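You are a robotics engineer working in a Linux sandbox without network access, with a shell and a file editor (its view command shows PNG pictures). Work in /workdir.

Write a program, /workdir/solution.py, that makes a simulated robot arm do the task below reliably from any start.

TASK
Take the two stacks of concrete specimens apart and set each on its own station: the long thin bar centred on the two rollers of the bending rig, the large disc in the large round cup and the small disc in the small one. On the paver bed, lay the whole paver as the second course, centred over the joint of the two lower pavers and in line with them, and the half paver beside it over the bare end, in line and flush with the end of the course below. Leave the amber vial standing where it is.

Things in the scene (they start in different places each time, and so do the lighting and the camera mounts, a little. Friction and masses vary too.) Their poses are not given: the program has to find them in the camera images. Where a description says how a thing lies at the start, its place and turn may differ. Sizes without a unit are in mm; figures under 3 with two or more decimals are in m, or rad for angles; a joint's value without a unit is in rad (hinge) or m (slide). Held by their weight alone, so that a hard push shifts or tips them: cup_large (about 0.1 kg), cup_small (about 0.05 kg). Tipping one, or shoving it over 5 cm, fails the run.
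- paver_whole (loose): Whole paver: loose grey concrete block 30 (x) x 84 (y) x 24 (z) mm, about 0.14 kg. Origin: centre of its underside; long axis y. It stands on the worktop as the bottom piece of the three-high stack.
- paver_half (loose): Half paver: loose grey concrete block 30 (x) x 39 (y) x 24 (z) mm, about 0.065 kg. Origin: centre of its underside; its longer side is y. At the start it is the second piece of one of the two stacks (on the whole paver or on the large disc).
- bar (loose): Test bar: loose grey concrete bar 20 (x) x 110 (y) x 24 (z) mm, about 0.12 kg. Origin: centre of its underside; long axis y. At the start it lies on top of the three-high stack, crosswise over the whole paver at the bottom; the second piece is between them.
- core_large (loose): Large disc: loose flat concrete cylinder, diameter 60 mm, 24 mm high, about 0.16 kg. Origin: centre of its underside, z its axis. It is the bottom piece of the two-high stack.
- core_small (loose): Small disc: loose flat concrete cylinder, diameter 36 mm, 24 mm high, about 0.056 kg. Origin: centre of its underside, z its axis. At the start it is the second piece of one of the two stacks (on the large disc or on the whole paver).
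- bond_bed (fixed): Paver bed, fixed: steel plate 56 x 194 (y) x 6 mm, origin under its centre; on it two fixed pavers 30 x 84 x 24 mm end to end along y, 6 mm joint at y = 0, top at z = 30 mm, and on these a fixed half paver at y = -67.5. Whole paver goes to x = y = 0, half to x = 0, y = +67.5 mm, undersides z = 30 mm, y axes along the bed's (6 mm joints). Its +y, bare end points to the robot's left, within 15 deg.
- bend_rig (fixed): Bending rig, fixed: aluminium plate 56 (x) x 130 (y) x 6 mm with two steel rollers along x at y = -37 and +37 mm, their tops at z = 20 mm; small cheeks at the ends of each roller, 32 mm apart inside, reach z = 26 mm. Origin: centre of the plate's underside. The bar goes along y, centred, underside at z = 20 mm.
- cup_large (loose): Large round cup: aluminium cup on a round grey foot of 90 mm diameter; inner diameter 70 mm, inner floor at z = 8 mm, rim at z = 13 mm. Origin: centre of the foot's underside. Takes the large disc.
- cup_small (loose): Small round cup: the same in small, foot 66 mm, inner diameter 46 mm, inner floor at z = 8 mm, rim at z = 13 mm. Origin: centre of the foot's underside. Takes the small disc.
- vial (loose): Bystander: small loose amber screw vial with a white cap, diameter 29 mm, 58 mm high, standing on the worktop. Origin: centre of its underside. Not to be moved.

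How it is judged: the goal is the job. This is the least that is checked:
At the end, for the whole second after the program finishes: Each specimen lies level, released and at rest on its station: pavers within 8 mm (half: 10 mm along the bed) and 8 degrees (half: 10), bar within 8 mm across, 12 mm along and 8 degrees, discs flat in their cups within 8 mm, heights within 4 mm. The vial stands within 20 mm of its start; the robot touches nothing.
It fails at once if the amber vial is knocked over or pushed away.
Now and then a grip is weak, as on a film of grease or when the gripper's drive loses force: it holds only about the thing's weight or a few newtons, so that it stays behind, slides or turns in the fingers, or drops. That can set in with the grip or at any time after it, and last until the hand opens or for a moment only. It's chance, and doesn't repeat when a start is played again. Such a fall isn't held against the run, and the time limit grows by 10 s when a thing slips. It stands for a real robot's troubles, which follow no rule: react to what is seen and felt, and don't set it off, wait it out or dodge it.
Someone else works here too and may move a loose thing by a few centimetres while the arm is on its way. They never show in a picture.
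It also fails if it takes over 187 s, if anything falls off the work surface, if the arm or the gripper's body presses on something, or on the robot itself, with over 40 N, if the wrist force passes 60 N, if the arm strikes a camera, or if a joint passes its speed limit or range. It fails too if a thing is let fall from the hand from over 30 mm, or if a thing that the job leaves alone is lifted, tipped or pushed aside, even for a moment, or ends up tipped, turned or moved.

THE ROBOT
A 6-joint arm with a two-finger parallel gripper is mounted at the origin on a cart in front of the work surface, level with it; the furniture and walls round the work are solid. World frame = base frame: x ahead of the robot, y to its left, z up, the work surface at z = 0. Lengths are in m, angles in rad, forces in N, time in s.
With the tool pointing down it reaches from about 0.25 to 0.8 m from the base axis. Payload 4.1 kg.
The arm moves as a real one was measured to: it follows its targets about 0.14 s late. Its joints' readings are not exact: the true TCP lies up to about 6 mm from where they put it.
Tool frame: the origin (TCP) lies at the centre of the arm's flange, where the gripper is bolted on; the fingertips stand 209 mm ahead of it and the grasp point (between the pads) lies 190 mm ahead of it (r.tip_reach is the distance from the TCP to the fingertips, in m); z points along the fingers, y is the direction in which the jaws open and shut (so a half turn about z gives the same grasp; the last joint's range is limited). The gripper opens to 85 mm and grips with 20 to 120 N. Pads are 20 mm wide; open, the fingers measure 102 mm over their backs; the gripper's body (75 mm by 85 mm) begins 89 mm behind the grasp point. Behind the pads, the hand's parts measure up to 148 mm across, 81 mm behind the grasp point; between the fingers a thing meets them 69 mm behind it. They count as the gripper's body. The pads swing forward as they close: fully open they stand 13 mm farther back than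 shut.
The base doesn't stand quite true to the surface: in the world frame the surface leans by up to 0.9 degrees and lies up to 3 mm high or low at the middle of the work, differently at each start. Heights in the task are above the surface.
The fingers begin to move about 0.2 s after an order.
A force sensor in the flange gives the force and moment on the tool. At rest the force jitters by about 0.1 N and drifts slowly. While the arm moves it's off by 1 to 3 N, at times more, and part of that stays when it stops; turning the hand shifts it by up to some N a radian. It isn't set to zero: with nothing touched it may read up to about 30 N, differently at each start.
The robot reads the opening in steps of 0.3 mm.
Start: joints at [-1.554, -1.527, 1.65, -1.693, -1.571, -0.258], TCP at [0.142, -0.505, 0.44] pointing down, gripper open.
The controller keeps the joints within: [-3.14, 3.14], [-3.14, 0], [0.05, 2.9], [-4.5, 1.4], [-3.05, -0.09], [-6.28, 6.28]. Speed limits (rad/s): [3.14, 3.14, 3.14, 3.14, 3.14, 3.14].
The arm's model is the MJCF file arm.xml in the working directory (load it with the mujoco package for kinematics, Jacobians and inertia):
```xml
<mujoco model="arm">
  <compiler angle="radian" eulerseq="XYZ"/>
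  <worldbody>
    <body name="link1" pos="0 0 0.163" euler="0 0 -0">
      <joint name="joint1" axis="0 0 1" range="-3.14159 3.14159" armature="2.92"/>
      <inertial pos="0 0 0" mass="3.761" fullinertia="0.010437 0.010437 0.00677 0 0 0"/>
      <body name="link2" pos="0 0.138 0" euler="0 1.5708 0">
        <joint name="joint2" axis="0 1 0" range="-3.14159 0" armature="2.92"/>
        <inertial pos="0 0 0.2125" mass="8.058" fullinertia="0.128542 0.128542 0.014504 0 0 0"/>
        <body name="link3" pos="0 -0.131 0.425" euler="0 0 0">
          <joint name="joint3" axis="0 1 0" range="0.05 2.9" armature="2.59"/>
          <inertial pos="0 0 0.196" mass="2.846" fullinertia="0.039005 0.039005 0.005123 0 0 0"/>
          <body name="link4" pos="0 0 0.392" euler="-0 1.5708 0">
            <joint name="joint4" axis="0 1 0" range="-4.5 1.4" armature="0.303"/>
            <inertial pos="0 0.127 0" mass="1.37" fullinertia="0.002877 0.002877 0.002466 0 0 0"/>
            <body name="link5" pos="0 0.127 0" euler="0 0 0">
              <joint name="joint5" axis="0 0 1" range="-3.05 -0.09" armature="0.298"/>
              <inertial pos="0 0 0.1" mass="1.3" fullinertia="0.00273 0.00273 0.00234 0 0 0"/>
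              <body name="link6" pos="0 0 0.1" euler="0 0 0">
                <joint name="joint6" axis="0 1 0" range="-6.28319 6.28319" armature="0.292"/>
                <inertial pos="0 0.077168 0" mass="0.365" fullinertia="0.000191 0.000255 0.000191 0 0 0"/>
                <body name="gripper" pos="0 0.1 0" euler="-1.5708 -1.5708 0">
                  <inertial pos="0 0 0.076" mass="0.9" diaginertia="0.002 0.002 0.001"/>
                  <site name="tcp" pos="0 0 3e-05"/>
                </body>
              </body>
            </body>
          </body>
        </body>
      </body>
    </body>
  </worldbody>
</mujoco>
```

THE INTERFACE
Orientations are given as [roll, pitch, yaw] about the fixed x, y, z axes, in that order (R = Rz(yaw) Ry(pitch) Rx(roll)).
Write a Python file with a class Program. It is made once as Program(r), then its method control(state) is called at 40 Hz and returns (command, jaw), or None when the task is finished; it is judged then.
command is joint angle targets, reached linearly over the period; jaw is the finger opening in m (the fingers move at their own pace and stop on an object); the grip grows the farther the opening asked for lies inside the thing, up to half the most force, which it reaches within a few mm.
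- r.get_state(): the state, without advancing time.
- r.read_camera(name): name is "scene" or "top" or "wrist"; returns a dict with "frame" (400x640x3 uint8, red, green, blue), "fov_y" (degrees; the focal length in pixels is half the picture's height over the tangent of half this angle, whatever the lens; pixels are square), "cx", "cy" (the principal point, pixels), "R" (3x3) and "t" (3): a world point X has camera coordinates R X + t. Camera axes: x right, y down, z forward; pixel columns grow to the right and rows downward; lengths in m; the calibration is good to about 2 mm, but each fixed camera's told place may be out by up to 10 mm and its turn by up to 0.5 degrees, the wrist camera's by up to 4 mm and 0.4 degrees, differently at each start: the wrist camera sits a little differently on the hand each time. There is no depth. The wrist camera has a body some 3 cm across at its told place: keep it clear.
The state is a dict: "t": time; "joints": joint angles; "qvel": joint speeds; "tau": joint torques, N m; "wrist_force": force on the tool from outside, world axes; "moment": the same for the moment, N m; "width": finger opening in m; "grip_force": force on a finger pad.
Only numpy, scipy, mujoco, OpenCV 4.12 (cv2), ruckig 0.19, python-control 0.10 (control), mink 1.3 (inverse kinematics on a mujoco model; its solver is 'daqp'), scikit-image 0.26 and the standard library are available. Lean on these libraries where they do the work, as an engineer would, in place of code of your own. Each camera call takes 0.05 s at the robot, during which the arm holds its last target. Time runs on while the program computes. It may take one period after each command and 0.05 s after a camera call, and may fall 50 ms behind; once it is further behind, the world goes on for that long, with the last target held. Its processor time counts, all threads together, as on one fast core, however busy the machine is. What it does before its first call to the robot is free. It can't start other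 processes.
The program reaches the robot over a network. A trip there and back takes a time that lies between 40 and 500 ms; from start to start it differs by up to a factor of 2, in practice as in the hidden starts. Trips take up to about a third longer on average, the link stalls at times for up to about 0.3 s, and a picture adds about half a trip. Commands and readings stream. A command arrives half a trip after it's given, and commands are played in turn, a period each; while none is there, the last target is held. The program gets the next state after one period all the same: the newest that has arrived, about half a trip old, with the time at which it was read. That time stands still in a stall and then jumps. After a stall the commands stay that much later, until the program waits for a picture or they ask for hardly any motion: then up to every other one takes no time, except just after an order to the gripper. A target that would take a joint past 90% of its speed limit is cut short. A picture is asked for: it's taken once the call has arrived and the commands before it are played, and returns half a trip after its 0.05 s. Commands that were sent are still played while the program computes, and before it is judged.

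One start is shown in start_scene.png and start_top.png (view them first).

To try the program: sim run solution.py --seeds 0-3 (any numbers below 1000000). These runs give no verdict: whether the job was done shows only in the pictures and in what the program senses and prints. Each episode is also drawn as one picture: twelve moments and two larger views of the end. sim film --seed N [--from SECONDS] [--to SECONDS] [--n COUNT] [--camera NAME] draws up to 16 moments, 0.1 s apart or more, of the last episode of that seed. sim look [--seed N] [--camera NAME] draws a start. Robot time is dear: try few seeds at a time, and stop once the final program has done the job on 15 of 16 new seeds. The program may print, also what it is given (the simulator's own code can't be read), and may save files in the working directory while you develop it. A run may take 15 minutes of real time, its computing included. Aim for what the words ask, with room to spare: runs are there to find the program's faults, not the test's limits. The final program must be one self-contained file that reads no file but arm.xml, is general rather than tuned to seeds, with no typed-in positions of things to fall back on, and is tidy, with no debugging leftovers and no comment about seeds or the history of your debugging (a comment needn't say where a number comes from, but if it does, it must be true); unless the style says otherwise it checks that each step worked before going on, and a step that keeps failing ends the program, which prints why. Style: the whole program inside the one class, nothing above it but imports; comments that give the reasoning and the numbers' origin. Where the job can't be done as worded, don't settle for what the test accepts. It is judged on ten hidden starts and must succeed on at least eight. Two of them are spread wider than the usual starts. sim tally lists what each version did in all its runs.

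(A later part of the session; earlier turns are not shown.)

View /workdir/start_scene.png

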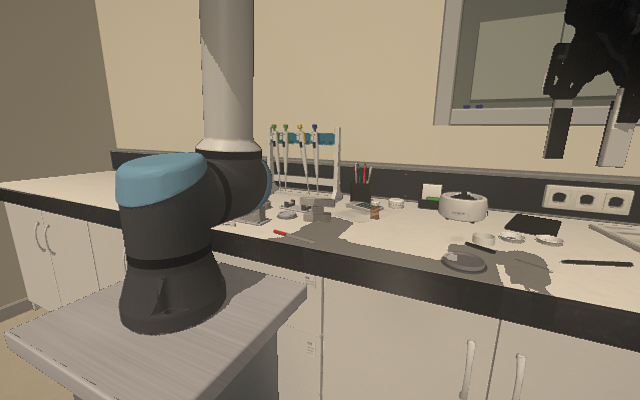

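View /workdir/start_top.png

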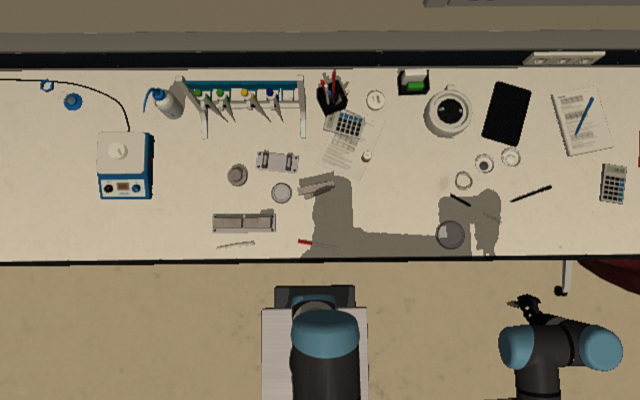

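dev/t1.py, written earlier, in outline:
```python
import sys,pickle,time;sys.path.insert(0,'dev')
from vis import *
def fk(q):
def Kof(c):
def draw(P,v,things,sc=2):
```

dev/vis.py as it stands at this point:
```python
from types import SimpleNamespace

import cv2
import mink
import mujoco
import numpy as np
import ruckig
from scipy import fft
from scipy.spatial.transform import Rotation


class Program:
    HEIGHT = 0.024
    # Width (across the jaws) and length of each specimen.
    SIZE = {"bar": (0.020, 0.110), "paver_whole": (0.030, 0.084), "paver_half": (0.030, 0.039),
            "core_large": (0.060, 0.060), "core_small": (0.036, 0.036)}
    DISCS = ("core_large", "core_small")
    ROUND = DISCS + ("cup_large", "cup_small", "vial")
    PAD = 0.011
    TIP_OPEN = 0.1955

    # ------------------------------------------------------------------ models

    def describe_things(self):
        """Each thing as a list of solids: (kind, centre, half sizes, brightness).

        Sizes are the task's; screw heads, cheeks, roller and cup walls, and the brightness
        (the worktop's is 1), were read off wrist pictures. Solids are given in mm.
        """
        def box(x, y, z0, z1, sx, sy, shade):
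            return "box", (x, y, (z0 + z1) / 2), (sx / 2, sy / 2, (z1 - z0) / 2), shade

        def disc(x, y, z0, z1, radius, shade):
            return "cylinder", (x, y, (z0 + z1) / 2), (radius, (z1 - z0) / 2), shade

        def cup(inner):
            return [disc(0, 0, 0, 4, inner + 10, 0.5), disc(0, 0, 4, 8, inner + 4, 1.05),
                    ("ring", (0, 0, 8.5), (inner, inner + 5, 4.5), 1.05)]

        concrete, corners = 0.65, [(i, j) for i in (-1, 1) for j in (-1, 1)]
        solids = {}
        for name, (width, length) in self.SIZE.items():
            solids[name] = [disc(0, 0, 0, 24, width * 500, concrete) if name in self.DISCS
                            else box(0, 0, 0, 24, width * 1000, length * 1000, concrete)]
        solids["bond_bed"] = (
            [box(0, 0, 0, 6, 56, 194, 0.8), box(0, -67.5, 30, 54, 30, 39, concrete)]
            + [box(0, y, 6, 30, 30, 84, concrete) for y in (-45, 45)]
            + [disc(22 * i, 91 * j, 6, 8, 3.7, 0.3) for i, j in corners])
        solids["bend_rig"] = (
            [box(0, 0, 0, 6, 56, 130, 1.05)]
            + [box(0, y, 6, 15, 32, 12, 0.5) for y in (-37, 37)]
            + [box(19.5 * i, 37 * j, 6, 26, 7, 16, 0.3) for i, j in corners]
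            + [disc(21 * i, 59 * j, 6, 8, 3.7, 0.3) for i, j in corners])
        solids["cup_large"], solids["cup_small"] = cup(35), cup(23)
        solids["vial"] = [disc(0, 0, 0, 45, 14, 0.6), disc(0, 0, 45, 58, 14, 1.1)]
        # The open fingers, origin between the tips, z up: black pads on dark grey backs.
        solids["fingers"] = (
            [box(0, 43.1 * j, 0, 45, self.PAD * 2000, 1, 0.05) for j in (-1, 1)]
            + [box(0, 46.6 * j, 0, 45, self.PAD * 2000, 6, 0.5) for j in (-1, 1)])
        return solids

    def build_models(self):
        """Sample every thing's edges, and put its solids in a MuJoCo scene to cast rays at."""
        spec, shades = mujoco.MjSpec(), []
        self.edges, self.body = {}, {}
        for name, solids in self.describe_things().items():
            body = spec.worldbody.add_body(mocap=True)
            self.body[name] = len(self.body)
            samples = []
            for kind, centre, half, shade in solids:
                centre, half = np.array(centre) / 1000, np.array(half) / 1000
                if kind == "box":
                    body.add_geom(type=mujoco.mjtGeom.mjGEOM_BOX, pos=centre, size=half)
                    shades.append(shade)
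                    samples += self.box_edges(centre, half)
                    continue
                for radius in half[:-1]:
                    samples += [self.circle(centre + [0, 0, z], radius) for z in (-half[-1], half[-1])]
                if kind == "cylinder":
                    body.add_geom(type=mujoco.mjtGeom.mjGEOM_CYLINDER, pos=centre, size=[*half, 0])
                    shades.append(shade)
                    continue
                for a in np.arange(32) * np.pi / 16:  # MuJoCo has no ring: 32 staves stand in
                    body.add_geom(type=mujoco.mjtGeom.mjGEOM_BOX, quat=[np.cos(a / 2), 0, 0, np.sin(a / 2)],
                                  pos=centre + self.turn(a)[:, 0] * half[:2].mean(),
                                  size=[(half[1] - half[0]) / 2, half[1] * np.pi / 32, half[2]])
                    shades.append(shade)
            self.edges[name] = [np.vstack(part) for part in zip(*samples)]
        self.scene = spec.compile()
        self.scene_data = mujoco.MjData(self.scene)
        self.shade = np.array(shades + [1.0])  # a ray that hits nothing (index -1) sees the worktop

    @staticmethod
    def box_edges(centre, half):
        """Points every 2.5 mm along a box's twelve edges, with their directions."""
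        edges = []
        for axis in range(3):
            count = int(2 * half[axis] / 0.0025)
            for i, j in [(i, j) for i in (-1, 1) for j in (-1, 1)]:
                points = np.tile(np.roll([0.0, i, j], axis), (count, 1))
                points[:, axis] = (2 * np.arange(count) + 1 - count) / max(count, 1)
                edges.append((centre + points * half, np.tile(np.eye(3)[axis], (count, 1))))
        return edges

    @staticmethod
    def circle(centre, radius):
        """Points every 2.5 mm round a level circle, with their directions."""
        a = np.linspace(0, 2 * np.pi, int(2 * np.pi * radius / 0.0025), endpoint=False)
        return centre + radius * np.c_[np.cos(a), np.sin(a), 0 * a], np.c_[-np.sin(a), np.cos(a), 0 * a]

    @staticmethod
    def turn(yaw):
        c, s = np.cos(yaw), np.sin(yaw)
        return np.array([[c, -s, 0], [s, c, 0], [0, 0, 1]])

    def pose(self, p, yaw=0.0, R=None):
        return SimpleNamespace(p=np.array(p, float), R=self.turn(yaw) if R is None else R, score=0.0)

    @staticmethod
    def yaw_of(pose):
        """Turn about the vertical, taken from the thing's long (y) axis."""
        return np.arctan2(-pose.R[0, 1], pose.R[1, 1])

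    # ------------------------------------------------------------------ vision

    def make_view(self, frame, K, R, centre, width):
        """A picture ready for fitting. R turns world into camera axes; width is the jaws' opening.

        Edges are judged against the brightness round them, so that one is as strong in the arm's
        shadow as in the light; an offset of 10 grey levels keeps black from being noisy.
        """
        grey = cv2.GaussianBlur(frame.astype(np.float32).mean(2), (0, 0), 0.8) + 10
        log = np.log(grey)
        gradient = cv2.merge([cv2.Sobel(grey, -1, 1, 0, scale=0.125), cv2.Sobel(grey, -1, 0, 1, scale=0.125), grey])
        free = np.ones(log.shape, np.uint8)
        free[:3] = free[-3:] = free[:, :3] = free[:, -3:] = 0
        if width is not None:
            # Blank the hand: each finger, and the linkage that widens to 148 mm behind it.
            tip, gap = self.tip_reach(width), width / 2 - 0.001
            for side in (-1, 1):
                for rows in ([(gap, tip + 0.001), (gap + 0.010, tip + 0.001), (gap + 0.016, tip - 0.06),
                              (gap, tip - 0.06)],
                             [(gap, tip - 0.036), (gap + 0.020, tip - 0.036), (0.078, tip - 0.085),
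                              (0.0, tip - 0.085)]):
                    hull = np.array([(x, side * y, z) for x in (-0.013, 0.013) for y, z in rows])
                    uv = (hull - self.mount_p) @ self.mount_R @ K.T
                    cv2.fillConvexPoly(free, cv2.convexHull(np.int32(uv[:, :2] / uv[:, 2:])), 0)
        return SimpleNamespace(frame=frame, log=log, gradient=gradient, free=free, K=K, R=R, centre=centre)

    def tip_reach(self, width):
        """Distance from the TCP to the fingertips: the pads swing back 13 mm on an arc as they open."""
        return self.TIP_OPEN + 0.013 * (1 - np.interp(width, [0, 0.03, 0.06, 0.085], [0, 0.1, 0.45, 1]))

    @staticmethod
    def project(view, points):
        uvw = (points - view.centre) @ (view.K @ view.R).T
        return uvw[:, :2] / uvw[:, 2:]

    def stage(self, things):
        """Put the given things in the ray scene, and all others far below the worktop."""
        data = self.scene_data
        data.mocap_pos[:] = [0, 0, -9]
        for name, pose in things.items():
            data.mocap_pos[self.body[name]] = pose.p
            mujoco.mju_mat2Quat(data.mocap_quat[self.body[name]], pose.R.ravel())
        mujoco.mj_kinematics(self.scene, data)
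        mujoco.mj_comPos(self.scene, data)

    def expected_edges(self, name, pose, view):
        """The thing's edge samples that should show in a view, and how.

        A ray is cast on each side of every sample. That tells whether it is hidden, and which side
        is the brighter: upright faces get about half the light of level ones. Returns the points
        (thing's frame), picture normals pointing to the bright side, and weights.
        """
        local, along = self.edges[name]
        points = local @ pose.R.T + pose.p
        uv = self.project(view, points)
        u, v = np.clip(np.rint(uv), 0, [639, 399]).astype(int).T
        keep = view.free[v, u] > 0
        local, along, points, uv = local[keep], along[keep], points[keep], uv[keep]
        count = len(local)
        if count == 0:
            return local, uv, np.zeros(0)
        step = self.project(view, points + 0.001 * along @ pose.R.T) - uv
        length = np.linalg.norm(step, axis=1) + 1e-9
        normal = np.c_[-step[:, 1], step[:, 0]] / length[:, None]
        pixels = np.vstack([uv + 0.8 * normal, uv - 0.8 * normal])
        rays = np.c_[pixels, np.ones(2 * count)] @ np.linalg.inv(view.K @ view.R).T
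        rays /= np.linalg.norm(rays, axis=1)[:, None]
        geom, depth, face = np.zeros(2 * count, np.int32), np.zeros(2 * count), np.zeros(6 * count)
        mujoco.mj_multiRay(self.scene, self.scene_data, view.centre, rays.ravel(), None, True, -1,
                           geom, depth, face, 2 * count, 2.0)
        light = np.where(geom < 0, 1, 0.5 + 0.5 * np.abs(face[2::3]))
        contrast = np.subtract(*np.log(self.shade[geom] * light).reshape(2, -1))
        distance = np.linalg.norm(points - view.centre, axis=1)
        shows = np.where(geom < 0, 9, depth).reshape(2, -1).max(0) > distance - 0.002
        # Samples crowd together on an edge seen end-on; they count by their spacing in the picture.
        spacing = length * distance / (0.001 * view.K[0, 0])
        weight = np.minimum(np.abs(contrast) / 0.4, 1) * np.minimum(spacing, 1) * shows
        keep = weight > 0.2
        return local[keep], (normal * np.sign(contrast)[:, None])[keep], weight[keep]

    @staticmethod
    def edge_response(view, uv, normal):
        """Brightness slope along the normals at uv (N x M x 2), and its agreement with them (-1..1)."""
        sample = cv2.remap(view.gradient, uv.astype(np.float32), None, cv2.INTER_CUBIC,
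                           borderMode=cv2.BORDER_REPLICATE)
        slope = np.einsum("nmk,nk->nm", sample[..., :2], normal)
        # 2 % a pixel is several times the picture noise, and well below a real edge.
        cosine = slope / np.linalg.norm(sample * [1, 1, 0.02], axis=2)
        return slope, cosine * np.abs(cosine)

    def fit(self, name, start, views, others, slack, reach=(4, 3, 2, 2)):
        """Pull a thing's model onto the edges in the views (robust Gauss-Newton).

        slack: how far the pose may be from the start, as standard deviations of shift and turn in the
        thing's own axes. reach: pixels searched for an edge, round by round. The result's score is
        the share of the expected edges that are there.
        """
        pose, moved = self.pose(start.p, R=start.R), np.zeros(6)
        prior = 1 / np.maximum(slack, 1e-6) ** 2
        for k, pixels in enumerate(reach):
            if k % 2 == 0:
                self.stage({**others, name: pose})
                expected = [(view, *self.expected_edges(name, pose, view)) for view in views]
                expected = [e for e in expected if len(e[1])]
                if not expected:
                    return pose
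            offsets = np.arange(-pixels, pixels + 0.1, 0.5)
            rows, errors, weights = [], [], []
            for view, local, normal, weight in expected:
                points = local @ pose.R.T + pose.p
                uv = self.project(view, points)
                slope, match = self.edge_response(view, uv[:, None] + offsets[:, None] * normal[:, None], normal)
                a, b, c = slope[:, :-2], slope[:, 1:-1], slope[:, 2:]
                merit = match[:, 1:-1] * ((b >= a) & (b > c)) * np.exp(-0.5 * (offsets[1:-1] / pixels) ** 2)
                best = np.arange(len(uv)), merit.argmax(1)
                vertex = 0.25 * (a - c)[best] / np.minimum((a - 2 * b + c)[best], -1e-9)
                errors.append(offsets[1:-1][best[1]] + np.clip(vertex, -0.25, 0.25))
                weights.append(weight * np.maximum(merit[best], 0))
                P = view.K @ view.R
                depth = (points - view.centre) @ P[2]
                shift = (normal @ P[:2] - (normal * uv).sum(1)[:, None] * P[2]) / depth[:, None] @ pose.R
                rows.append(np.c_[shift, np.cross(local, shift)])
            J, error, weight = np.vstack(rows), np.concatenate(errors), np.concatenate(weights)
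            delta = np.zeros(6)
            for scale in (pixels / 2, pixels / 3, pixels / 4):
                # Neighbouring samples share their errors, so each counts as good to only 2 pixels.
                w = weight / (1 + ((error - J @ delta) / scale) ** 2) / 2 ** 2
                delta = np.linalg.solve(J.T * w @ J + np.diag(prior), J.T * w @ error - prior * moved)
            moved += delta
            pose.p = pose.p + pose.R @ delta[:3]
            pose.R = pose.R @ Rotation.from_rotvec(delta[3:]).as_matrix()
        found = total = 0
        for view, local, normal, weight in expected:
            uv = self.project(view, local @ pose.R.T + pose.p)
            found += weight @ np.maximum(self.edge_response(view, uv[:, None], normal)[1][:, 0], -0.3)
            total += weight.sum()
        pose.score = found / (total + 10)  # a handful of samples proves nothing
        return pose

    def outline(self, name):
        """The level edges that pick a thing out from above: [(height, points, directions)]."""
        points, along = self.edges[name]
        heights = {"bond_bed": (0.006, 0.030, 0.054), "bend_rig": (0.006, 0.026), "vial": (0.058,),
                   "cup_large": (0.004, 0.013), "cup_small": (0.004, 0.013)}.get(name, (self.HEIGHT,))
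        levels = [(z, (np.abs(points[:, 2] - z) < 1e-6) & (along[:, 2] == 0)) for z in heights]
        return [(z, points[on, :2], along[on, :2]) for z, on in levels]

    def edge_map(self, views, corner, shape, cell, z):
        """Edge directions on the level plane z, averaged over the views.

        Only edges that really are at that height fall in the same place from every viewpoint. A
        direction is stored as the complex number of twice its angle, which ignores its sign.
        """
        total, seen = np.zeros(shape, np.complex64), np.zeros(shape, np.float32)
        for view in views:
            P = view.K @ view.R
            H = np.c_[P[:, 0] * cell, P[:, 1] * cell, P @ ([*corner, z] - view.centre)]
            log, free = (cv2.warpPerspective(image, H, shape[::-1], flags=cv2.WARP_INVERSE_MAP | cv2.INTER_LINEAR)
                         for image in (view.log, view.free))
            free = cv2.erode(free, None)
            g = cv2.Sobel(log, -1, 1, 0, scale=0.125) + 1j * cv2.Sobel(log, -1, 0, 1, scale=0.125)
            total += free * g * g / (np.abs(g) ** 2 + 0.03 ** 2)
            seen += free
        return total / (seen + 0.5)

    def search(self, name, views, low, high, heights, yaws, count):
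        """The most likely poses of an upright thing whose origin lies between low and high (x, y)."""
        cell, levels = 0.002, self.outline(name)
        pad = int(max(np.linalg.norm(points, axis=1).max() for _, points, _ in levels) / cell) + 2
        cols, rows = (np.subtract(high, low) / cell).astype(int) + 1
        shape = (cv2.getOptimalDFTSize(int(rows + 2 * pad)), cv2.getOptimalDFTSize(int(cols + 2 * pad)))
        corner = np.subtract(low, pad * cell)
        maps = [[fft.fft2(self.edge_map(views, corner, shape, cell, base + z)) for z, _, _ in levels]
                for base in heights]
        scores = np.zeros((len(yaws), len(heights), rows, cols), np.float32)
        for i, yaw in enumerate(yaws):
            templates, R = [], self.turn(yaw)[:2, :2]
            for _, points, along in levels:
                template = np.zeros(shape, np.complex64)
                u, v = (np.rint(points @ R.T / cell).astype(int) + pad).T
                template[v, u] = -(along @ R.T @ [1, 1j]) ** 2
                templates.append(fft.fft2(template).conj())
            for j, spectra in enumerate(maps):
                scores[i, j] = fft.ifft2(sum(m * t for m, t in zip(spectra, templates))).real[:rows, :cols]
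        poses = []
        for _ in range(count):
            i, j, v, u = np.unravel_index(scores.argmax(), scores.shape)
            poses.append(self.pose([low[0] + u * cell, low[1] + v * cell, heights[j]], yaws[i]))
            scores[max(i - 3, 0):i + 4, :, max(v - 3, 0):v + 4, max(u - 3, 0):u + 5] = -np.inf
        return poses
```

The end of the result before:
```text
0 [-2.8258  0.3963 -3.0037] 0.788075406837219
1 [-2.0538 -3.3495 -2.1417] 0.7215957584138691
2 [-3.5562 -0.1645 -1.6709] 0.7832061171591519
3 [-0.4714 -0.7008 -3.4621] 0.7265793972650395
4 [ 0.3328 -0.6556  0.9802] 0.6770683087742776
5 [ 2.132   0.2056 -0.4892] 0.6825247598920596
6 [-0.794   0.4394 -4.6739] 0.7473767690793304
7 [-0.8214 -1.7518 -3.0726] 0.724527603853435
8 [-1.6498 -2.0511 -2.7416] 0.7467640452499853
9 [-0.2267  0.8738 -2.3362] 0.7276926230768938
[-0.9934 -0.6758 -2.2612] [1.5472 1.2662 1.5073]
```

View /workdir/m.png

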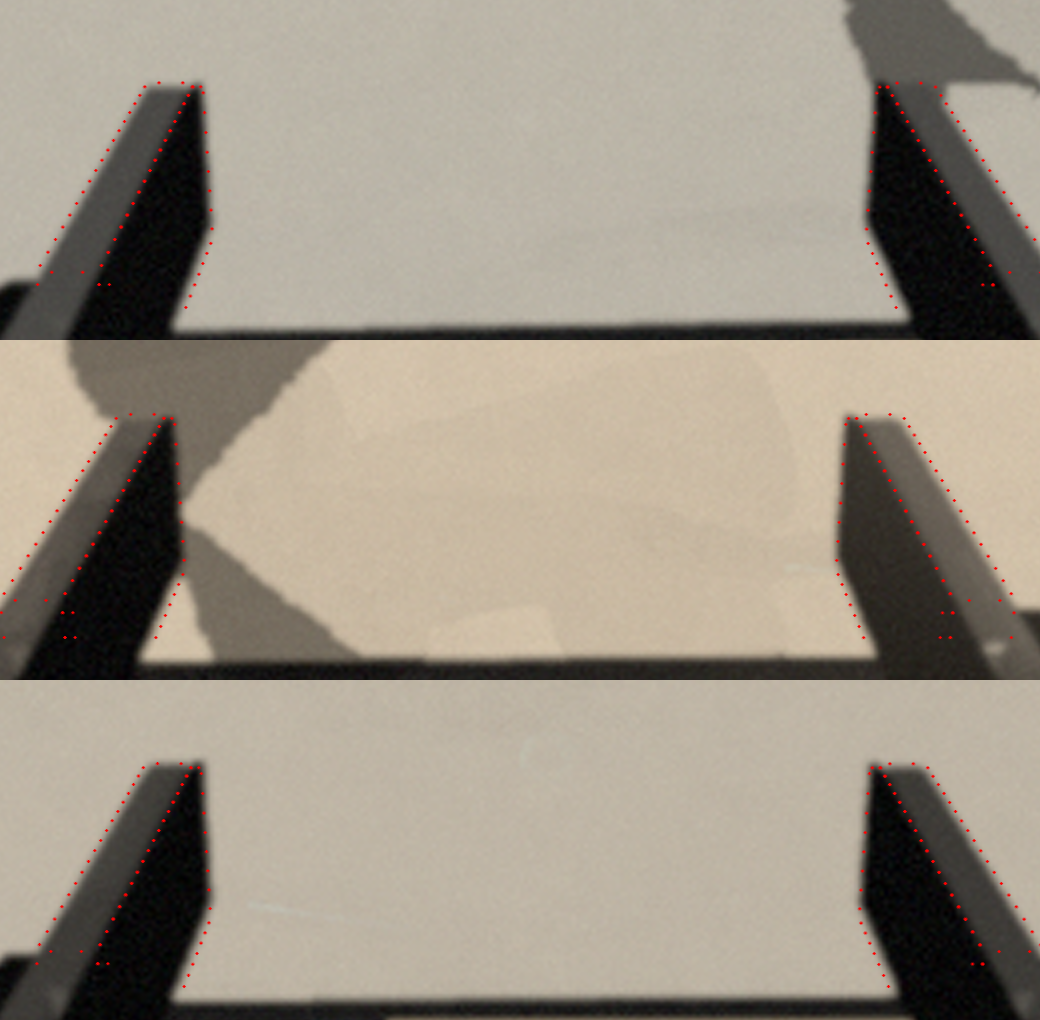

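```bash
cd /workdir; cat > dev/t2.py <<'E'
from t1 import *
SS=[pickle.load(open(f'data/survey{s}.pkl','rb'))[0] for s in range(10)]
base=Program.describe_things
for pad in (20,21,22):
  for gap,th,bk in((42.6,1,6),(42.6,1.5,5.5),(43,1,6),(42.6,1,6.5),(42.6,1,5.5)):
    def dt(self):
        s=base(self);s['fingers']=[("box",(0,(gap+th/2)*j,22.5),(pad/2,th/2,22.5),.05) for j in(-1,1)]+[("box",(0,(gap+th+bk/2)*j,22.5),(pad/2,bk/2,22.5),.5) for j in(-1,1)];return s
    Program.describe_things=dt;P.build_models();o=[]
    for S in SS:
        v,r,off=calib(S);o.append([*off*1000,r.score])
    print(pad,gap,th,bk,np.mean(o,0),np.std(o,0))
E
python dev/t2.py
```

```text
20 42.6 1 6 [ 0.022  -0.6717 -2.1198  0.7249] [1.5313 1.2813 1.4996 0.038 ]
20 42.6 1.5 5.5 [-0.673  -0.6558 -1.9289  0.7426] [1.5454 1.2834 1.5045 0.0421]
20 43 1 6 [-0.7314 -0.6577 -0.6571  0.7267] [1.5548 1.2931 1.4972 0.0396]
20 42.6 1 6.5 [ 0.1662 -0.6697 -2.0956  0.7055] [1.5246 1.2732 1.5036 0.039 ]
20 42.6 1 5.5 [ 0.1097 -0.6714 -2.1127  0.7276] [1.5177 1.2732 1.4892 0.0384]
21 42.6 1 6 [-0.4414 -0.6774 -2.2072  0.7202] [1.5469 1.2693 1.5018 0.0339]
21 42.6 1.5 5.5 [-1.1871 -0.6553 -1.9192  0.7451] [1.5441 1.2836 1.5019 0.0354]
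21 43 1 6 [-1.1244 -0.6624 -0.749   0.722 ] [1.5631 1.2759 1.5186 0.0359]
21 42.6 1 6.5 [-0.3432 -0.6517 -2.172   0.6996] [1.5679 1.2462 1.5152 0.039 ]
21 42.6 1 5.5 [-0.3666 -0.6736 -2.1867  0.7227] [1.5235 1.2701 1.4758 0.0341]
22 42.6 1 6 [-0.9934 -0.6758 -2.2612  0.7325] [1.5472 1.2662 1.5073 0.0345]
22 42.6 1.5 5.5 [-1.6991 -0.6536 -1.898   0.7373] [1.5421 1.2829 1.5099 0.0357]
22 43 1 6 [-1.6661 -0.6626 -0.8473  0.7193] [1.5533 1.2783 1.4109 0.0274]
22 42.6 1 6.5 [-0.8327 -0.6734 -2.2439  0.7128] [1.5382 1.2663 1.5241 0.0323]
22 42.6 1 5.5 [-0.8864 -0.6759 -2.2803  0.7301] [1.5241 1.2694 1.4799 0.0392]
```

```bash
cd /workdir; python - <<'E'
s=open('dev/vis.py').read()
s=s.replace("box(0, 43.1 * j, 0, 45, self.PAD * 2000, 1, 0.05)","box(0, 43.5 * j, 0, 45, 20, 1.5, 0.05)").replace("46.6 * j, 0, 45, self.PAD * 2000, 6,","47 * j, 0, 45, 20, 5.5,").replace("    PAD = 0.011\n","")
open('dev/vis.py','w').write(s)
E
cat > dev/t3.py <<'E'
from t1 import *
def view(c):
    p,R=fk(c['st']['joints']);return P.make_view(c['frame'],Kof(c),(R@P.mount_R).T,p+R@P.mount_p,c['st']['width'])
def find(name,V,lo,hi,hs,yaws,n,others):
    t=time.process_time();C=P.search(name,V,lo,hi,hs,np.radians(yaws),n);t1=time.process_time()
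    R=[P.fit(name,c,V,others,[.005,.005,.004,0,0,0 if name in P.ROUND else .1]) for c in C]
    b=max(R,key=lambda r:r.score);o=[r.score for r in R if np.linalg.norm((r.p-b.p)[:2])>.01]
    print(f'  {name:12s}',b.p*1000,'%.0f'%np.degrees(P.yaw_of(b)),'score %.2f next %.2f rank %d'%(b.score,max(o+[0]),[np.linalg.norm(r.p-b.p)<.002 for r in R].index(True)),'t %.2f %.2f'%(t1-t,time.process_time()-t1))
    return b
if __name__=='__main__':
  cv2.setNumThreads(1);ims=[]
  for s in range(10):
    S,_=pickle.load(open(f'data/survey{s}.pkl','rb'));calib(S);V=[view(c) for c in S];print(s);T={}
    lo,hi=(.28,-.52),(.72,.52);H=np.array([-.006,0,.006])
    for n,z,y in[('bond_bed',0,np.arange(-24,25,3)),('bend_rig',0,np.arange(-90,90,5)),('cup_large',0,[0]),('cup_small',0,[0]),('bar',.048,np.arange(-90,90,5)),('core_large',0,[0]),('vial',0,[0])]:
        T[n]=find(n,V,lo,hi,H+z,y,6,T)
    b=T['bar'].p;T['paver_whole']=find('paver_whole',V,b[:2]-.02,b[:2]+.02,[b[2]-.048],np.arange(-90,90,6),6,T)
    b=T['core_large'].p
    h=find('paver_half',V,b[:2]-.015,b[:2]+.015,[b[2]+.024],np.arange(-90,90,10),4,T);c=find('core_small',V,b[:2]-.015,b[:2]+.015,[b[2]+.024],[0],3,T)
    if h.score>c.score:T['paver_half']=h
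    else:T['core_small']=c
    ims.append(np.hstack([draw(P,V[k],T,1.5)[:480] for k in(2,1)]))
  cv2.imwrite('m.png',np.vstack(ims[:4]));cv2.imwrite('m2.png',np.vstack(ims[4:8]))
E
python dev/t3.py
```

View /workdir/m.png

```text
0
  bond_bed     [588.0355  79.9582   7.527 ] -12 score 0.71 next 0.49 rank 0 t 0.27 0.10
  bend_rig     [491.3565 348.197    5.4551] 6 score 0.61 next 0.24 rank 0 t 0.27 0.06
  cup_large    [498.2093 146.6253   6.2644] 0 score 0.80 next 0.00 rank 0 t 0.08 0.07
  cup_small    [ 528.3536 -335.9756    3.6193] -0 score 0.80 next 0.49 rank 0 t 0.07 0.04
  bar          [ 415.3844 -120.464    51.0649] -1 score 0.65 next 0.28 rank 0 t 0.16 0.02
  core_large   [ 570.3007 -163.538     4.2727] 0 score 0.78 next 0.68 rank 0 t 0.03 0.02
  vial         [599.7135 246.7476   2.9445] 0 score 0.46 next 0.18 rank 5 t 0.03 0.02
  paver_whole  [ 417.5229 -119.9011    4.7586] -6 score 0.72 next 0.39 rank 0 t 0.00 0.03
  paver_half   [ 569.8891 -163.5432   28.1371] -3 score 0.69 next 0.00 rank 0 t 0.00 0.01
  core_small   [ 566.9345 -161.0034   28.8862] -0 score 0.40 next 0.39 rank 0 t 0.00 0.01
1
  bond_bed     [465.0411 363.1031   2.027 ] 12 score 0.73 next 0.46 rank 0 t 0.25 0.07
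  bend_rig     [607.8871 -86.0143   2.8718] -2 score 0.56 next 0.48 rank 0 t 0.27 0.05
  cup_large    [ 575.3786 -261.11      2.6895] 0 score 0.84 next 0.00 rank 0 t 0.07 0.06
  cup_small    [ 375.6433 -371.922     6.1098] 0 score 0.73 next 0.54 rank 0 t 0.07 0.04
  bar          [ 531.6425 -118.4563   51.0743] -3 score 0.83 next 0.61 rank 0 t 0.16 0.03
  core_large   [517.746   18.8807   3.4978] -0 score 0.80 next 0.65 rank 1 t 0.04 0.02
  vial         [522.2914  17.2775  -1.4422] -0 score 0.36 next 0.23 rank 3 t 0.03 0.02
  paver_whole  [ 532.0858 -118.5449    3.2027] -7 score 0.56 next 0.27 rank 3 t 0.00 0.03
  paver_half   [518.6057  16.2188  26.0757] -50 score 0.35 next 0.00 rank 1 t 0.00 0.02
  core_small   [519.4105  17.6888  26.4845] -0 score 0.64 next 0.15 rank 0 t 0.00 0.01
2
  bond_bed     [ 458.5554 -231.2675    1.2094] -10 score 0.69 next 0.46 rank 0 t 0.25 0.09
  bend_rig     [439.6706 329.6178  -0.6014] -11 score 0.62 next 0.39 rank 1 t 0.25 0.06
  cup_large    [523.3446 145.5384   2.9748] -0 score 0.82 next 0.00 rank 0 t 0.07 0.07
  cup_small    [ 640.7439 -219.5982    3.0331] 0 score 0.87 next 0.53 rank 0 t 0.07 0.05
  bar          [610.2967  70.0563  51.4139] 2 score 0.35 next 0.33 rank 0 t 0.16 0.02
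  core_large   [ 553.756  -283.4517    2.9849] 0 score 0.78 next 0.61 rank 1 t 0.03 0.02
  vial         [ 554.6872 -284.6888   -6.5943] -0 score 0.50 next 0.26 rank 2 t 0.03 0.02
  paver_whole  [610.7136  69.2091   3.8386] -6 score 0.83 next 0.69 rank 0 t 0.00 0.03
  paver_half   [ 550.1079 -281.078    26.7956] -88 score 0.51 next 0.00 rank 0 t 0.00 0.01
  core_small   [ 552.9948 -283.0547   27.5327] 0 score 0.76 next 0.00 rank 0 t 0.00 0.01
3
  bond_bed     [484.1696 306.3449   1.5511] 3 score 0.71 next 0.42 rank 0 t 0.25 0.07
  bend_rig     [609.897    2.1509   4.8333] -8 score 0.73 next 0.48 rank 0 t 0.25 0.06
  cup_large    [ 543.4712 -355.6309    0.9603] 0 score 0.80 next 0.00 rank 0 t 0.07 0.05
  cup_small    [633.5708 246.8436   4.3889] -0 score 0.83 next 0.31 rank 0 t 0.07 0.04
  bar          [ 439.8443 -161.6832   47.457 ] 7 score 0.73 next 0.26 rank 0 t 0.16 0.02
  core_large   [557.1863 119.4892   2.0796] 0 score 0.84 next 0.51 rank 0 t 0.03 0.03
  vial         [ 588.318  -219.579    -4.3349] -0 score 0.53 next 0.41 rank 3 t 0.03 0.02
  paver_whole  [ 442.1884 -161.7359   -0.3451] 2 score 0.73 next 0.39 rank 0 t 0.00 0.03
  paver_half   [552.679  119.0886  23.9067] 80 score 0.43 next 0.00 rank 1 t 0.00 0.02
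  core_small   [557.7132 118.7278  26.642 ] -0 score 0.70 next 0.05 rank 0 t 0.00 0.01
4
  bond_bed     [ 554.5966 -153.1763    5.4741] -10 score 0.64 next 0.42 rank 0 t 0.25 0.10
  bend_rig     [424.9722 286.4802   5.0618] -8 score 0.62 next 0.36 rank 2 t 0.24 0.06
  cup_large    [ 423.3456 -359.0385    8.6015] 0 score 0.78 next 0.34 rank 0 t 0.07 0.05
  cup_small    [547.3665 219.7471   4.8963] -0 score 0.84 next 0.30 rank 0 t 0.07 0.04
  bar          [616.0997  82.5474  52.1597] -8 score 0.39 next 0.29 rank 5 t 0.16 0.02
  core_large   [463.5647 146.1203   5.8332] -0 score 0.85 next 0.62 rank 1 t 0.03 0.02
  vial         [ 550.56   -185.9028    4.4695] 0 score 0.15 next 0.13 rank 5 t 0.03 0.02
  paver_whole  [616.8829  81.6099   4.8178] -1 score 0.70 next 0.51 rank 0 t 0.00 0.03
  paver_half   [465.4609 146.0397  29.4349] -2 score 0.81 next 0.00 rank 0 t 0.00 0.02
  core_small   [462.9947 146.5452  26.2938] 0 score 0.61 next 0.00 rank 0 t 0.00 0.01
5
  bond_bed     [607.5386 124.5547   3.6377] -5 score 0.66 next 0.49 rank 0 t 0.24 0.10
  bend_rig     [506.1414 -44.9808   0.5959] -11 score 0.62 next 0.35 rank 0 t 0.24 0.06
  cup_large    [486.6902 119.9916   2.6558] -0 score 0.81 next 0.00 rank 0 t 0.07 0.07
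  cup_small    [ 623.422  -234.0596    0.7084] 0 score 0.87 next 0.60 rank 0 t 0.07 0.04
  bar          [532.8682 262.657   52.4157] -5 score 0.87 next 0.62 rank 0 t 0.16 0.03
  core_large   [ 501.8985 -279.6847    2.5189] -0 score 0.82 next 0.60 rank 5 t 0.04 0.03
  vial         [ 502.6509 -279.6083   -1.4493] -0 score 0.44 next 0.38 rank 5 t 0.03 0.02
  paver_whole  [532.8281 263.3614   4.282 ] 0 score 0.58 next 0.56 rank 5 t 0.00 0.02
  paver_half   [ 500.4397 -282.0699   24.9592] -0 score 0.44 next 0.00 rank 1 t 0.00 0.01
  core_small   [ 500.0702 -279.8456   24.6475] 0 score 0.72 next 0.01 rank 0 t 0.00 0.01
6
  bond_bed     [590.7552 -30.8258   4.4083] -2 score 0.52 next 0.39 rank 0 t 0.25 0.11
  bend_rig     [ 525.4872 -233.2434    4.2049] -4 score 0.63 next 0.26 rank 0 t 0.27 0.06
  cup_large    [476.9988 265.9325   6.5487] 0 score 0.81 next 0.00 rank 0 t 0.07 0.06
  cup_small    [ 384.4001 -429.6975    6.1692] -0 score 0.72 next 0.43 rank 1 t 0.07 0.03
  bar          [645.3047 223.3337  53.2844] -0 score 0.45 next 0.28 rank 0 t 0.17 0.02
  core_large   [ 616.6918 -294.4771    4.63  ] -0 score 0.84 next 0.68 rank 0 t 0.04 0.02
  vial         [ 406.406  -406.7476   -1.7922] -0 score 0.21 next 0.12 rank 2 t 0.03 0.01
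  paver_whole  [644.3628 222.7075   5.4425] -8 score 0.68 next 0.52 rank 0 t 0.00 0.02
  paver_half   [ 617.8301 -292.5823   28.6477] -9 score 0.74 next 0.00 rank 0 t 0.00 0.01
  core_small   [ 614.0242 -290.0797   28.3114] -0 score 0.47 next 0.00 rank 2 t 0.00 0.01
7
  bond_bed     [ 543.6585 -111.892     3.6557] -6 score 0.67 next 0.47 rank 0 t 0.25 0.10
  bend_rig     [450.7026 330.8932   4.3564] 8 score 0.65 next 0.33 rank 0 t 0.26 0.06
  cup_large    [ 484.6442 -312.1844    2.7385] 0 score 0.78 next 0.00 rank 0 t 0.08 0.06
  cup_small    [526.0492  56.0128   5.4574] 0 score 0.75 next 0.29 rank 0 t 0.07 0.05
  bar          [ 418.8928 -159.9148   55.2131] -23 score 0.72 next 0.26 rank 0 t 0.17 0.02
  core_large   [573.0248 227.1365   6.691 ] 0 score 0.74 next 0.57 rank 0 t 0.03 0.02
  vial         [ 535.2628 -184.4548   -0.7797] -0 score 0.71 next 0.27 rank 5 t 0.03 0.02
  paver_whole  [ 416.5773 -156.7364    4.8397] -30 score 0.52 next 0.48 rank 2 t 0.00 0.03
  paver_half   [569.8375 226.362   28.9427] -90 score 0.32 next 0.00 rank 0 t 0.00 0.01
  core_small   [571.3034 227.7714  29.7318] 0 score 0.81 next 0.00 rank 0 t 0.00 0.01
8
  bond_bed     [ 425.0547 -201.3243    3.9313] 7 score 0.75 next 0.46 rank 0 t 0.25 0.09
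  bend_rig     [606.276   36.2741   0.1371] -3 score 0.65 next 0.56 rank 0 t 0.24 0.06
  cup_large    [475.425  -15.0765   3.023 ] -0 score 0.83 next 0.00 rank 0 t 0.07 0.08
  cup_small    [ 387.7228 -381.8558    7.0071] -0 score 0.77 next 0.56 rank 0 t 0.07 0.04
  bar          [468.2776 336.6603  49.6587] -0 score 0.82 next 0.56 rank 0 t 0.16 0.02
  core_large   [478.2488 174.8183   1.5287] 0 score 0.87 next 0.62 rank 0 t 0.03 0.02
  vial         [479.2658 175.2139  -2.6234] -0 score 0.38 next 0.25 rank 4 t 0.03 0.02
  paver_whole  [455.6083 345.1734   1.5531] -1 score 0.43 next 0.33 rank 5 t 0.00 0.02
  paver_half   [480.0061 176.3397  25.4351] -20 score 0.38 next 0.00 rank 2 t 0.00 0.01
  core_small   [477.9652 174.3974  26.3991] 0 score 0.84 next 0.00 rank 0 t 0.00 0.01
9
  bond_bed     [603.0869 -18.0871   2.5122] 7 score 0.56 next 0.28 rank 0 t 0.24 0.11
  bend_rig     [386.2519 339.689   -2.6739] 10 score 0.63 next 0.31 rank 2 t 0.24 0.06
  cup_large    [ 517.318  -139.0344    4.026 ] 0 score 0.82 next 0.00 rank 0 t 0.07 0.07
  cup_small    [542.7057 336.6025  -0.8262] -0 score 0.84 next 0.28 rank 0 t 0.06 0.04
  bar          [448.6533 -41.0939  48.3114] 4 score 0.86 next 0.66 rank 0 t 0.16 0.03
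  core_large   [503.3149 179.3177   0.7647] 0 score 0.85 next 0.69 rank 0 t 0.03 0.02
  vial         [504.1583 178.7061   0.8551] -0 score 0.37 next 0.16 rank 2 t 0.03 0.02
  paver_whole  [449.366  -40.8966   2.8126] 14 score 0.66 next 0.29 rank 0 t 0.00 0.03
  paver_half   [499.4831 179.7714  21.8801] -88 score 0.40 next 0.00 rank 0 t 0.00 0.01
  core_small   [500.842  179.468   25.0852] 0 score 0.80 next 0.00 rank 0 t 0.00 0.01
```

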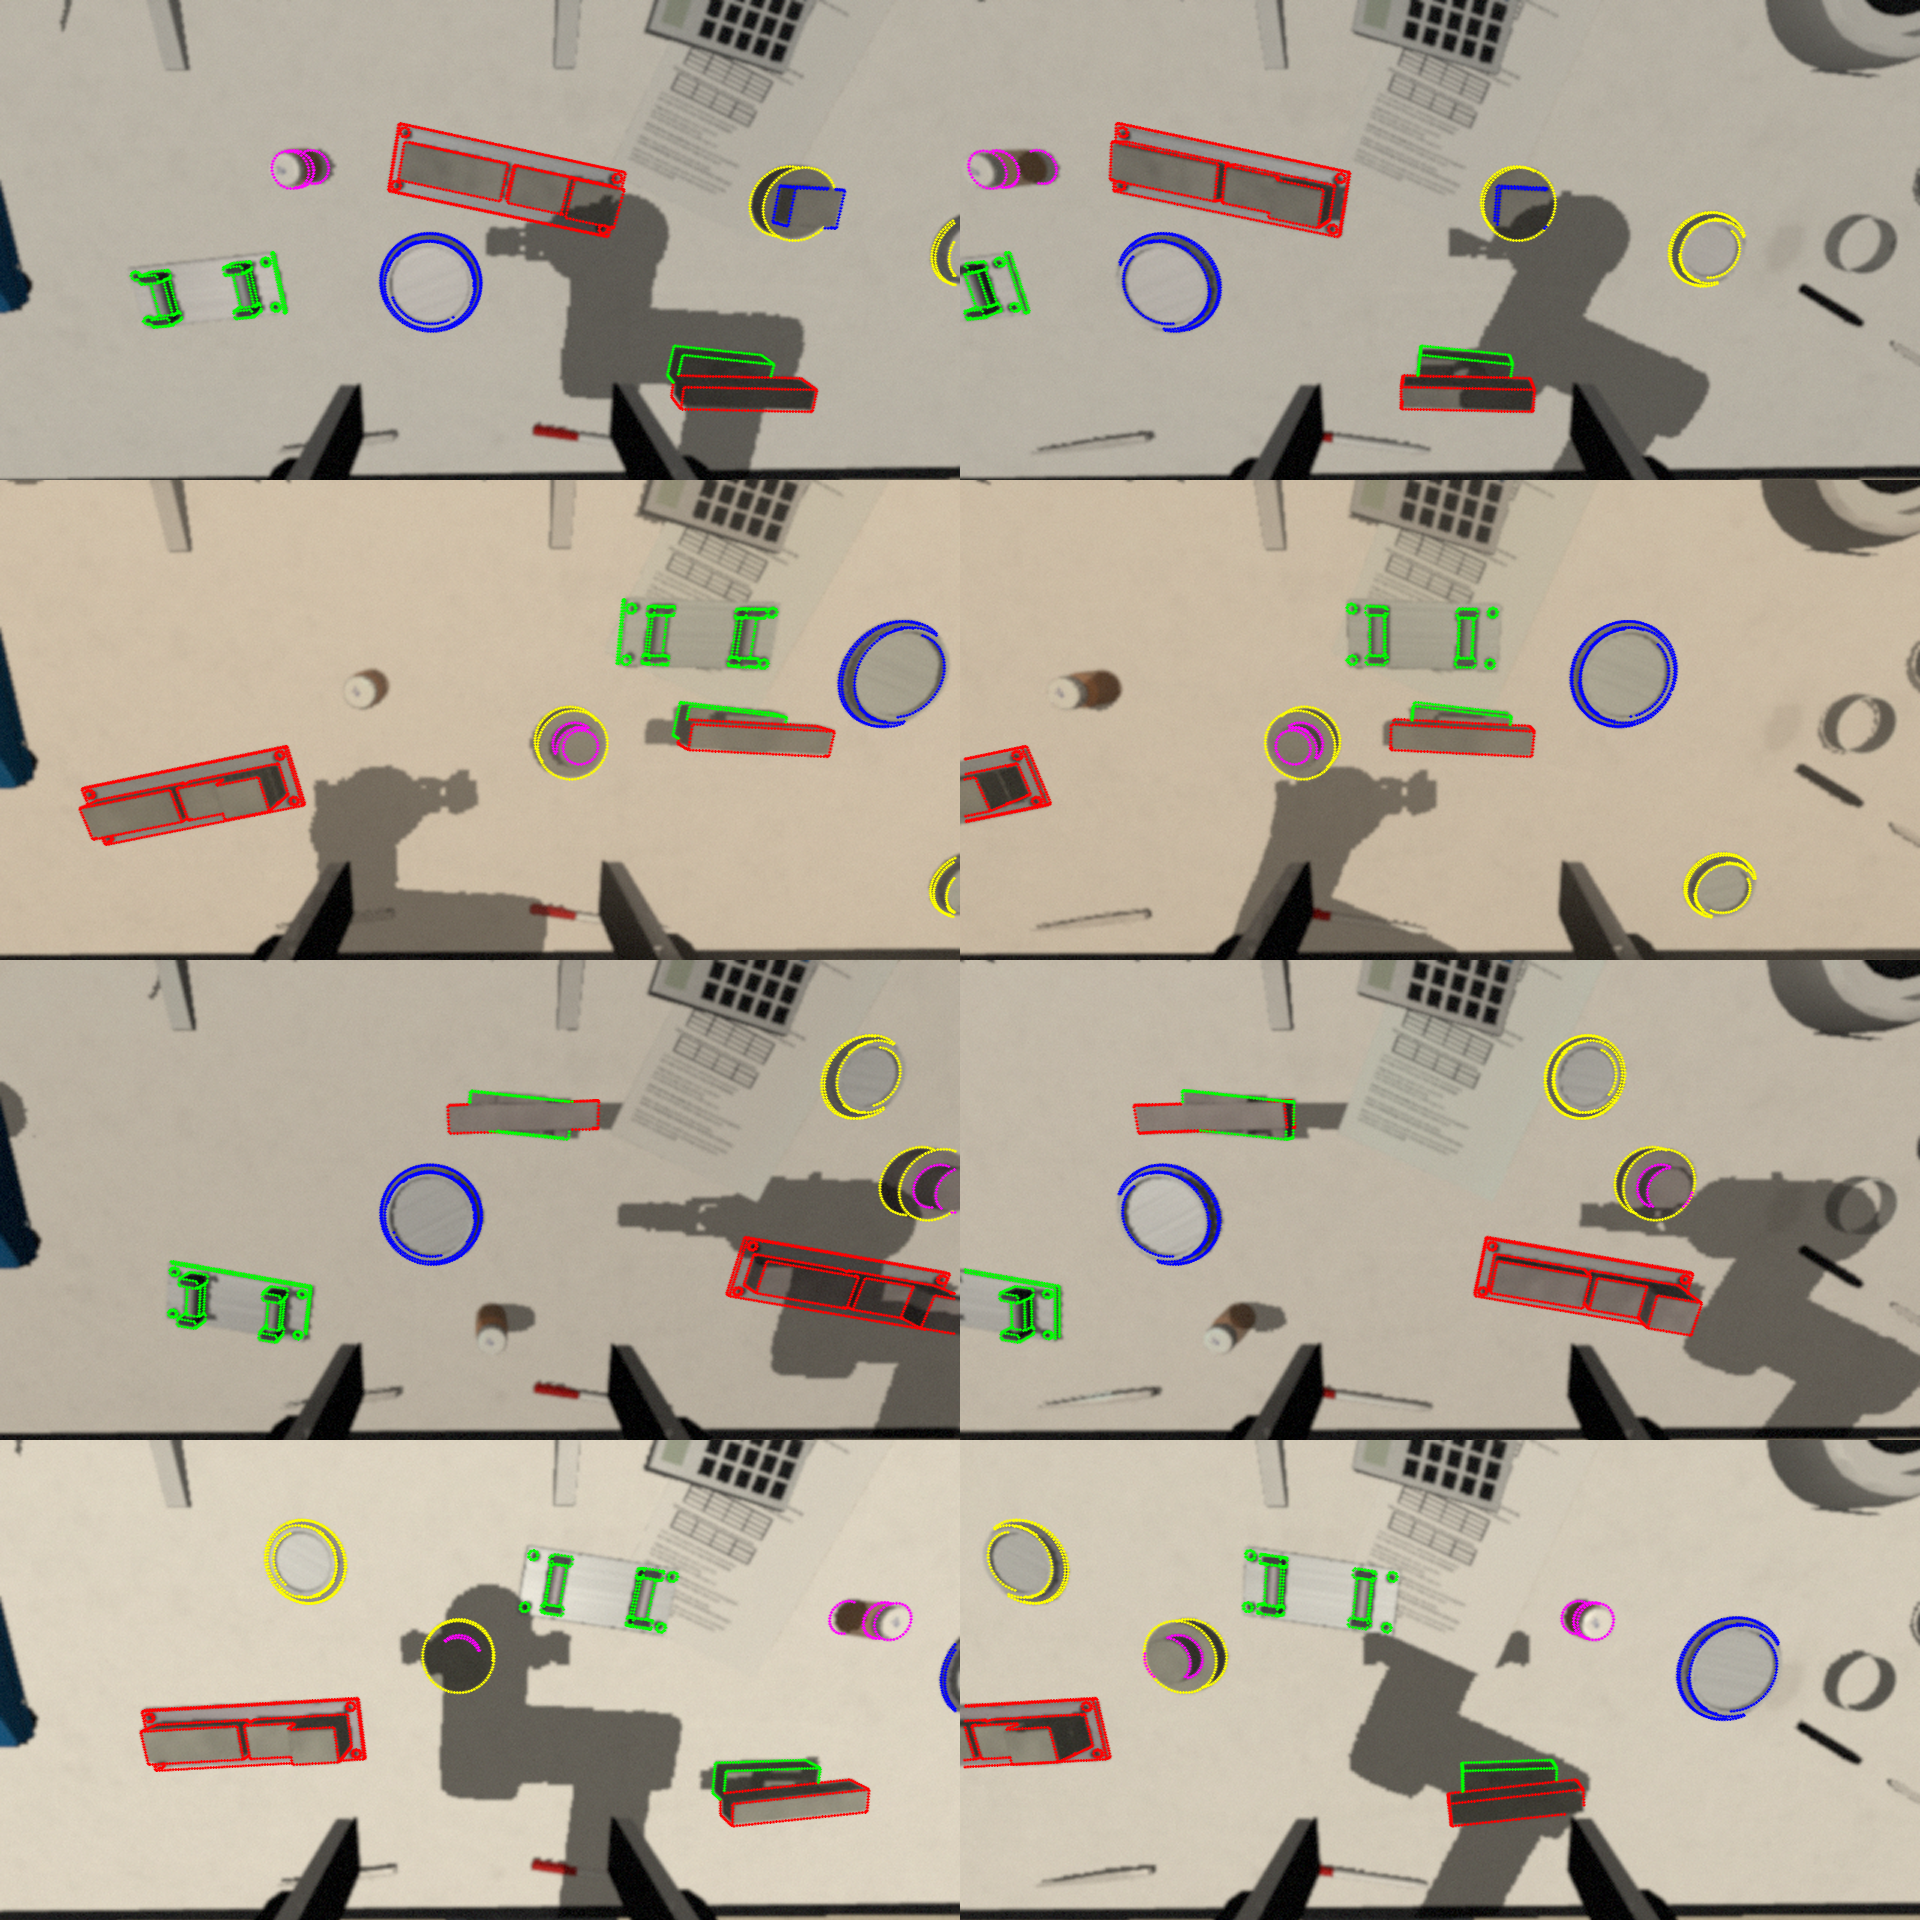

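```bash
cd /workdir; cat > dev/t4.py <<'E'
from t3 import *
L,tr=pickle.load(open('data/c0.pkl','rb'))
print([(round(s['t'],2),round(s['width']*1000),round(s['grip_force']),j) for s,q,j in tr[-124::4]])
F=np.array([s['wrist_force'] for s,q,j in tr]);print(F[::25].T.round(1))
ims=[]
for s in range(10):
    S,_=pickle.load(open(f'data/survey{s}.pkl','rb'));calib(S);V=[view(c) for c in S];tot=0;seen=0
    for v in V:
        l=np.log(cv2.blur(v.frame,(3,3)).astype('f4')+10);l-=np.median(l[:250:4,::4],axis=(0,1))
        a=np.minimum(l[...,0]-l[...,1],l[...,1]-l[...,2]).clip(0)
        Pm=v.K@v.R;H=np.c_[Pm[:,0]*.002,Pm[:,1]*.002,Pm@([.28,-.52,.02]-v.centre)]
        w,f=(cv2.warpPerspective(i,H,(220,520),flags=cv2.WARP_INVERSE_MAP|1) for i in(a,v.free));tot+=w*f;seen+=f
    M=cv2.GaussianBlur(tot/(seen+.5),(0,0),3);j,i=np.unravel_index(M.argmax(),M.shape);ims.append(np.clip(M*900,0,255));b=M.max();M[max(0,j-20):j+20,max(0,i-20):i+20]=0
    print(s,.28+i*.002,-.52+j*.002,b,M.max())
cv2.imwrite('m.png',np.hstack(ims))
E
python dev/t4.py
```

```text
[(20.97, 85, 0, 0.085), (21.48, 85, 0, 0.0), (21.57, 85, 0, 0.0), (21.68, 85, 0, 0.0), (21.77, 85, 0, 0.0), (21.88, 85, 0, 0.0), (21.98, 72, 0, 0.0), (22.07, 58, 0, 0.0), (22.18, 42, 0, 0.0), (22.27, 28, 0, 0.0), (22.38, 13, 0, 0.0), (22.48, 0, 0, 0.0), (22.57, 0, 0, 0.0), (22.68, 0, 0, 0.0), (22.78, 0, 0, 0.0), (22.88, 0, 0, 0.0), (23.4, 0, 0, 0.03), (23.5, 0, 0, 0.03), (23.6, 0, 0, 0.03), (23.69, 0, 0, 0.03), (23.79, 0, 0, 0.03), (23.9, 11, 0, 0.03), (24.0, 26, 0, 0.03), (24.11, 30, 0, 0.03), (24.18, 30, 0, 0.03), (24.3, 30, 0, 0.03), (24.4, 30, 0, 0.03), (24.51, 30, 0, 0.03), (24.6, 30, 0, 0.03), (24.71, 30, 0, 0.03), (24.8, 30, 0, 0.03)]
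[[ 2.6  1.6 -1.8 -5.3 -5.9 -5.6 -4.9 -6.1 -6.1 -6.  -5.8 -5.2  2.1  4.1  5.1  3.5  5.   3.6  4.   3.1  4.8  4.6  4.   4.8  3.8  4.6  2.7  3.7  3.6  3.8  3.9
   3.8  3.8]
 [ 4.3  3.8  4.5  2.2  0.3 -1.3  0.9 -0.3 -1.2  0.9  0.2  2.1  4.2  3.4  5.   3.6  4.3  3.7  3.8  4.7  5.   4.   4.5  4.1  2.6  3.8  4.6  3.5  4.7  4.6  4.7
   4.6  4.5]
 [-7.2 -7.9 -7.8 -7.9 -8.3 -7.5 -7.6 -7.5 -7.7 -7.2 -7.7 -6.2 -7.6 -7.2 -7.  -8.  -7.6 -7.5 -8.4 -7.4 -7.8 -7.9 -7.5 -9.  -7.7 -7.9 -8.3 -7.7 -7.4 -7.6 -7.5
  -7.5 -7.5]]
0 0.6020000000000001 0.244 0.07685114222586467 0.028600695521317207
1 0.5680000000000001 0.18799999999999994 0.05833764755004899 0.022895350405292732
2 0.43000000000000005 0.09199999999999997 0.11397957462088748 0.029257899406508057
3 0.5900000000000001 -0.21200000000000002 0.07340029265932012 0.02972879380325235
4 0.6180000000000001 0.07599999999999996 0.09792062788405971 0.09771484175324903
5 0.6080000000000001 0.262 0.1273127856794202 0.10784191617975693
6 0.48200000000000004 0.05600000000000005 0.16480785526018651 0.07271518191454063
7 0.41200000000000003 -0.374 0.15748542123270945 0.05101478150726664
8 0.5680000000000001 -0.248 0.12417392748853169 0.09765718498412856
9 0.492 -0.30000000000000004 0.08141322701915764 0.04005851059652451
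[ WARN:0@0.991] global loadsave.cpp:1063 imwrite_ Unsupported depth image for selected encoder is fallbacked to CV_8U.
```

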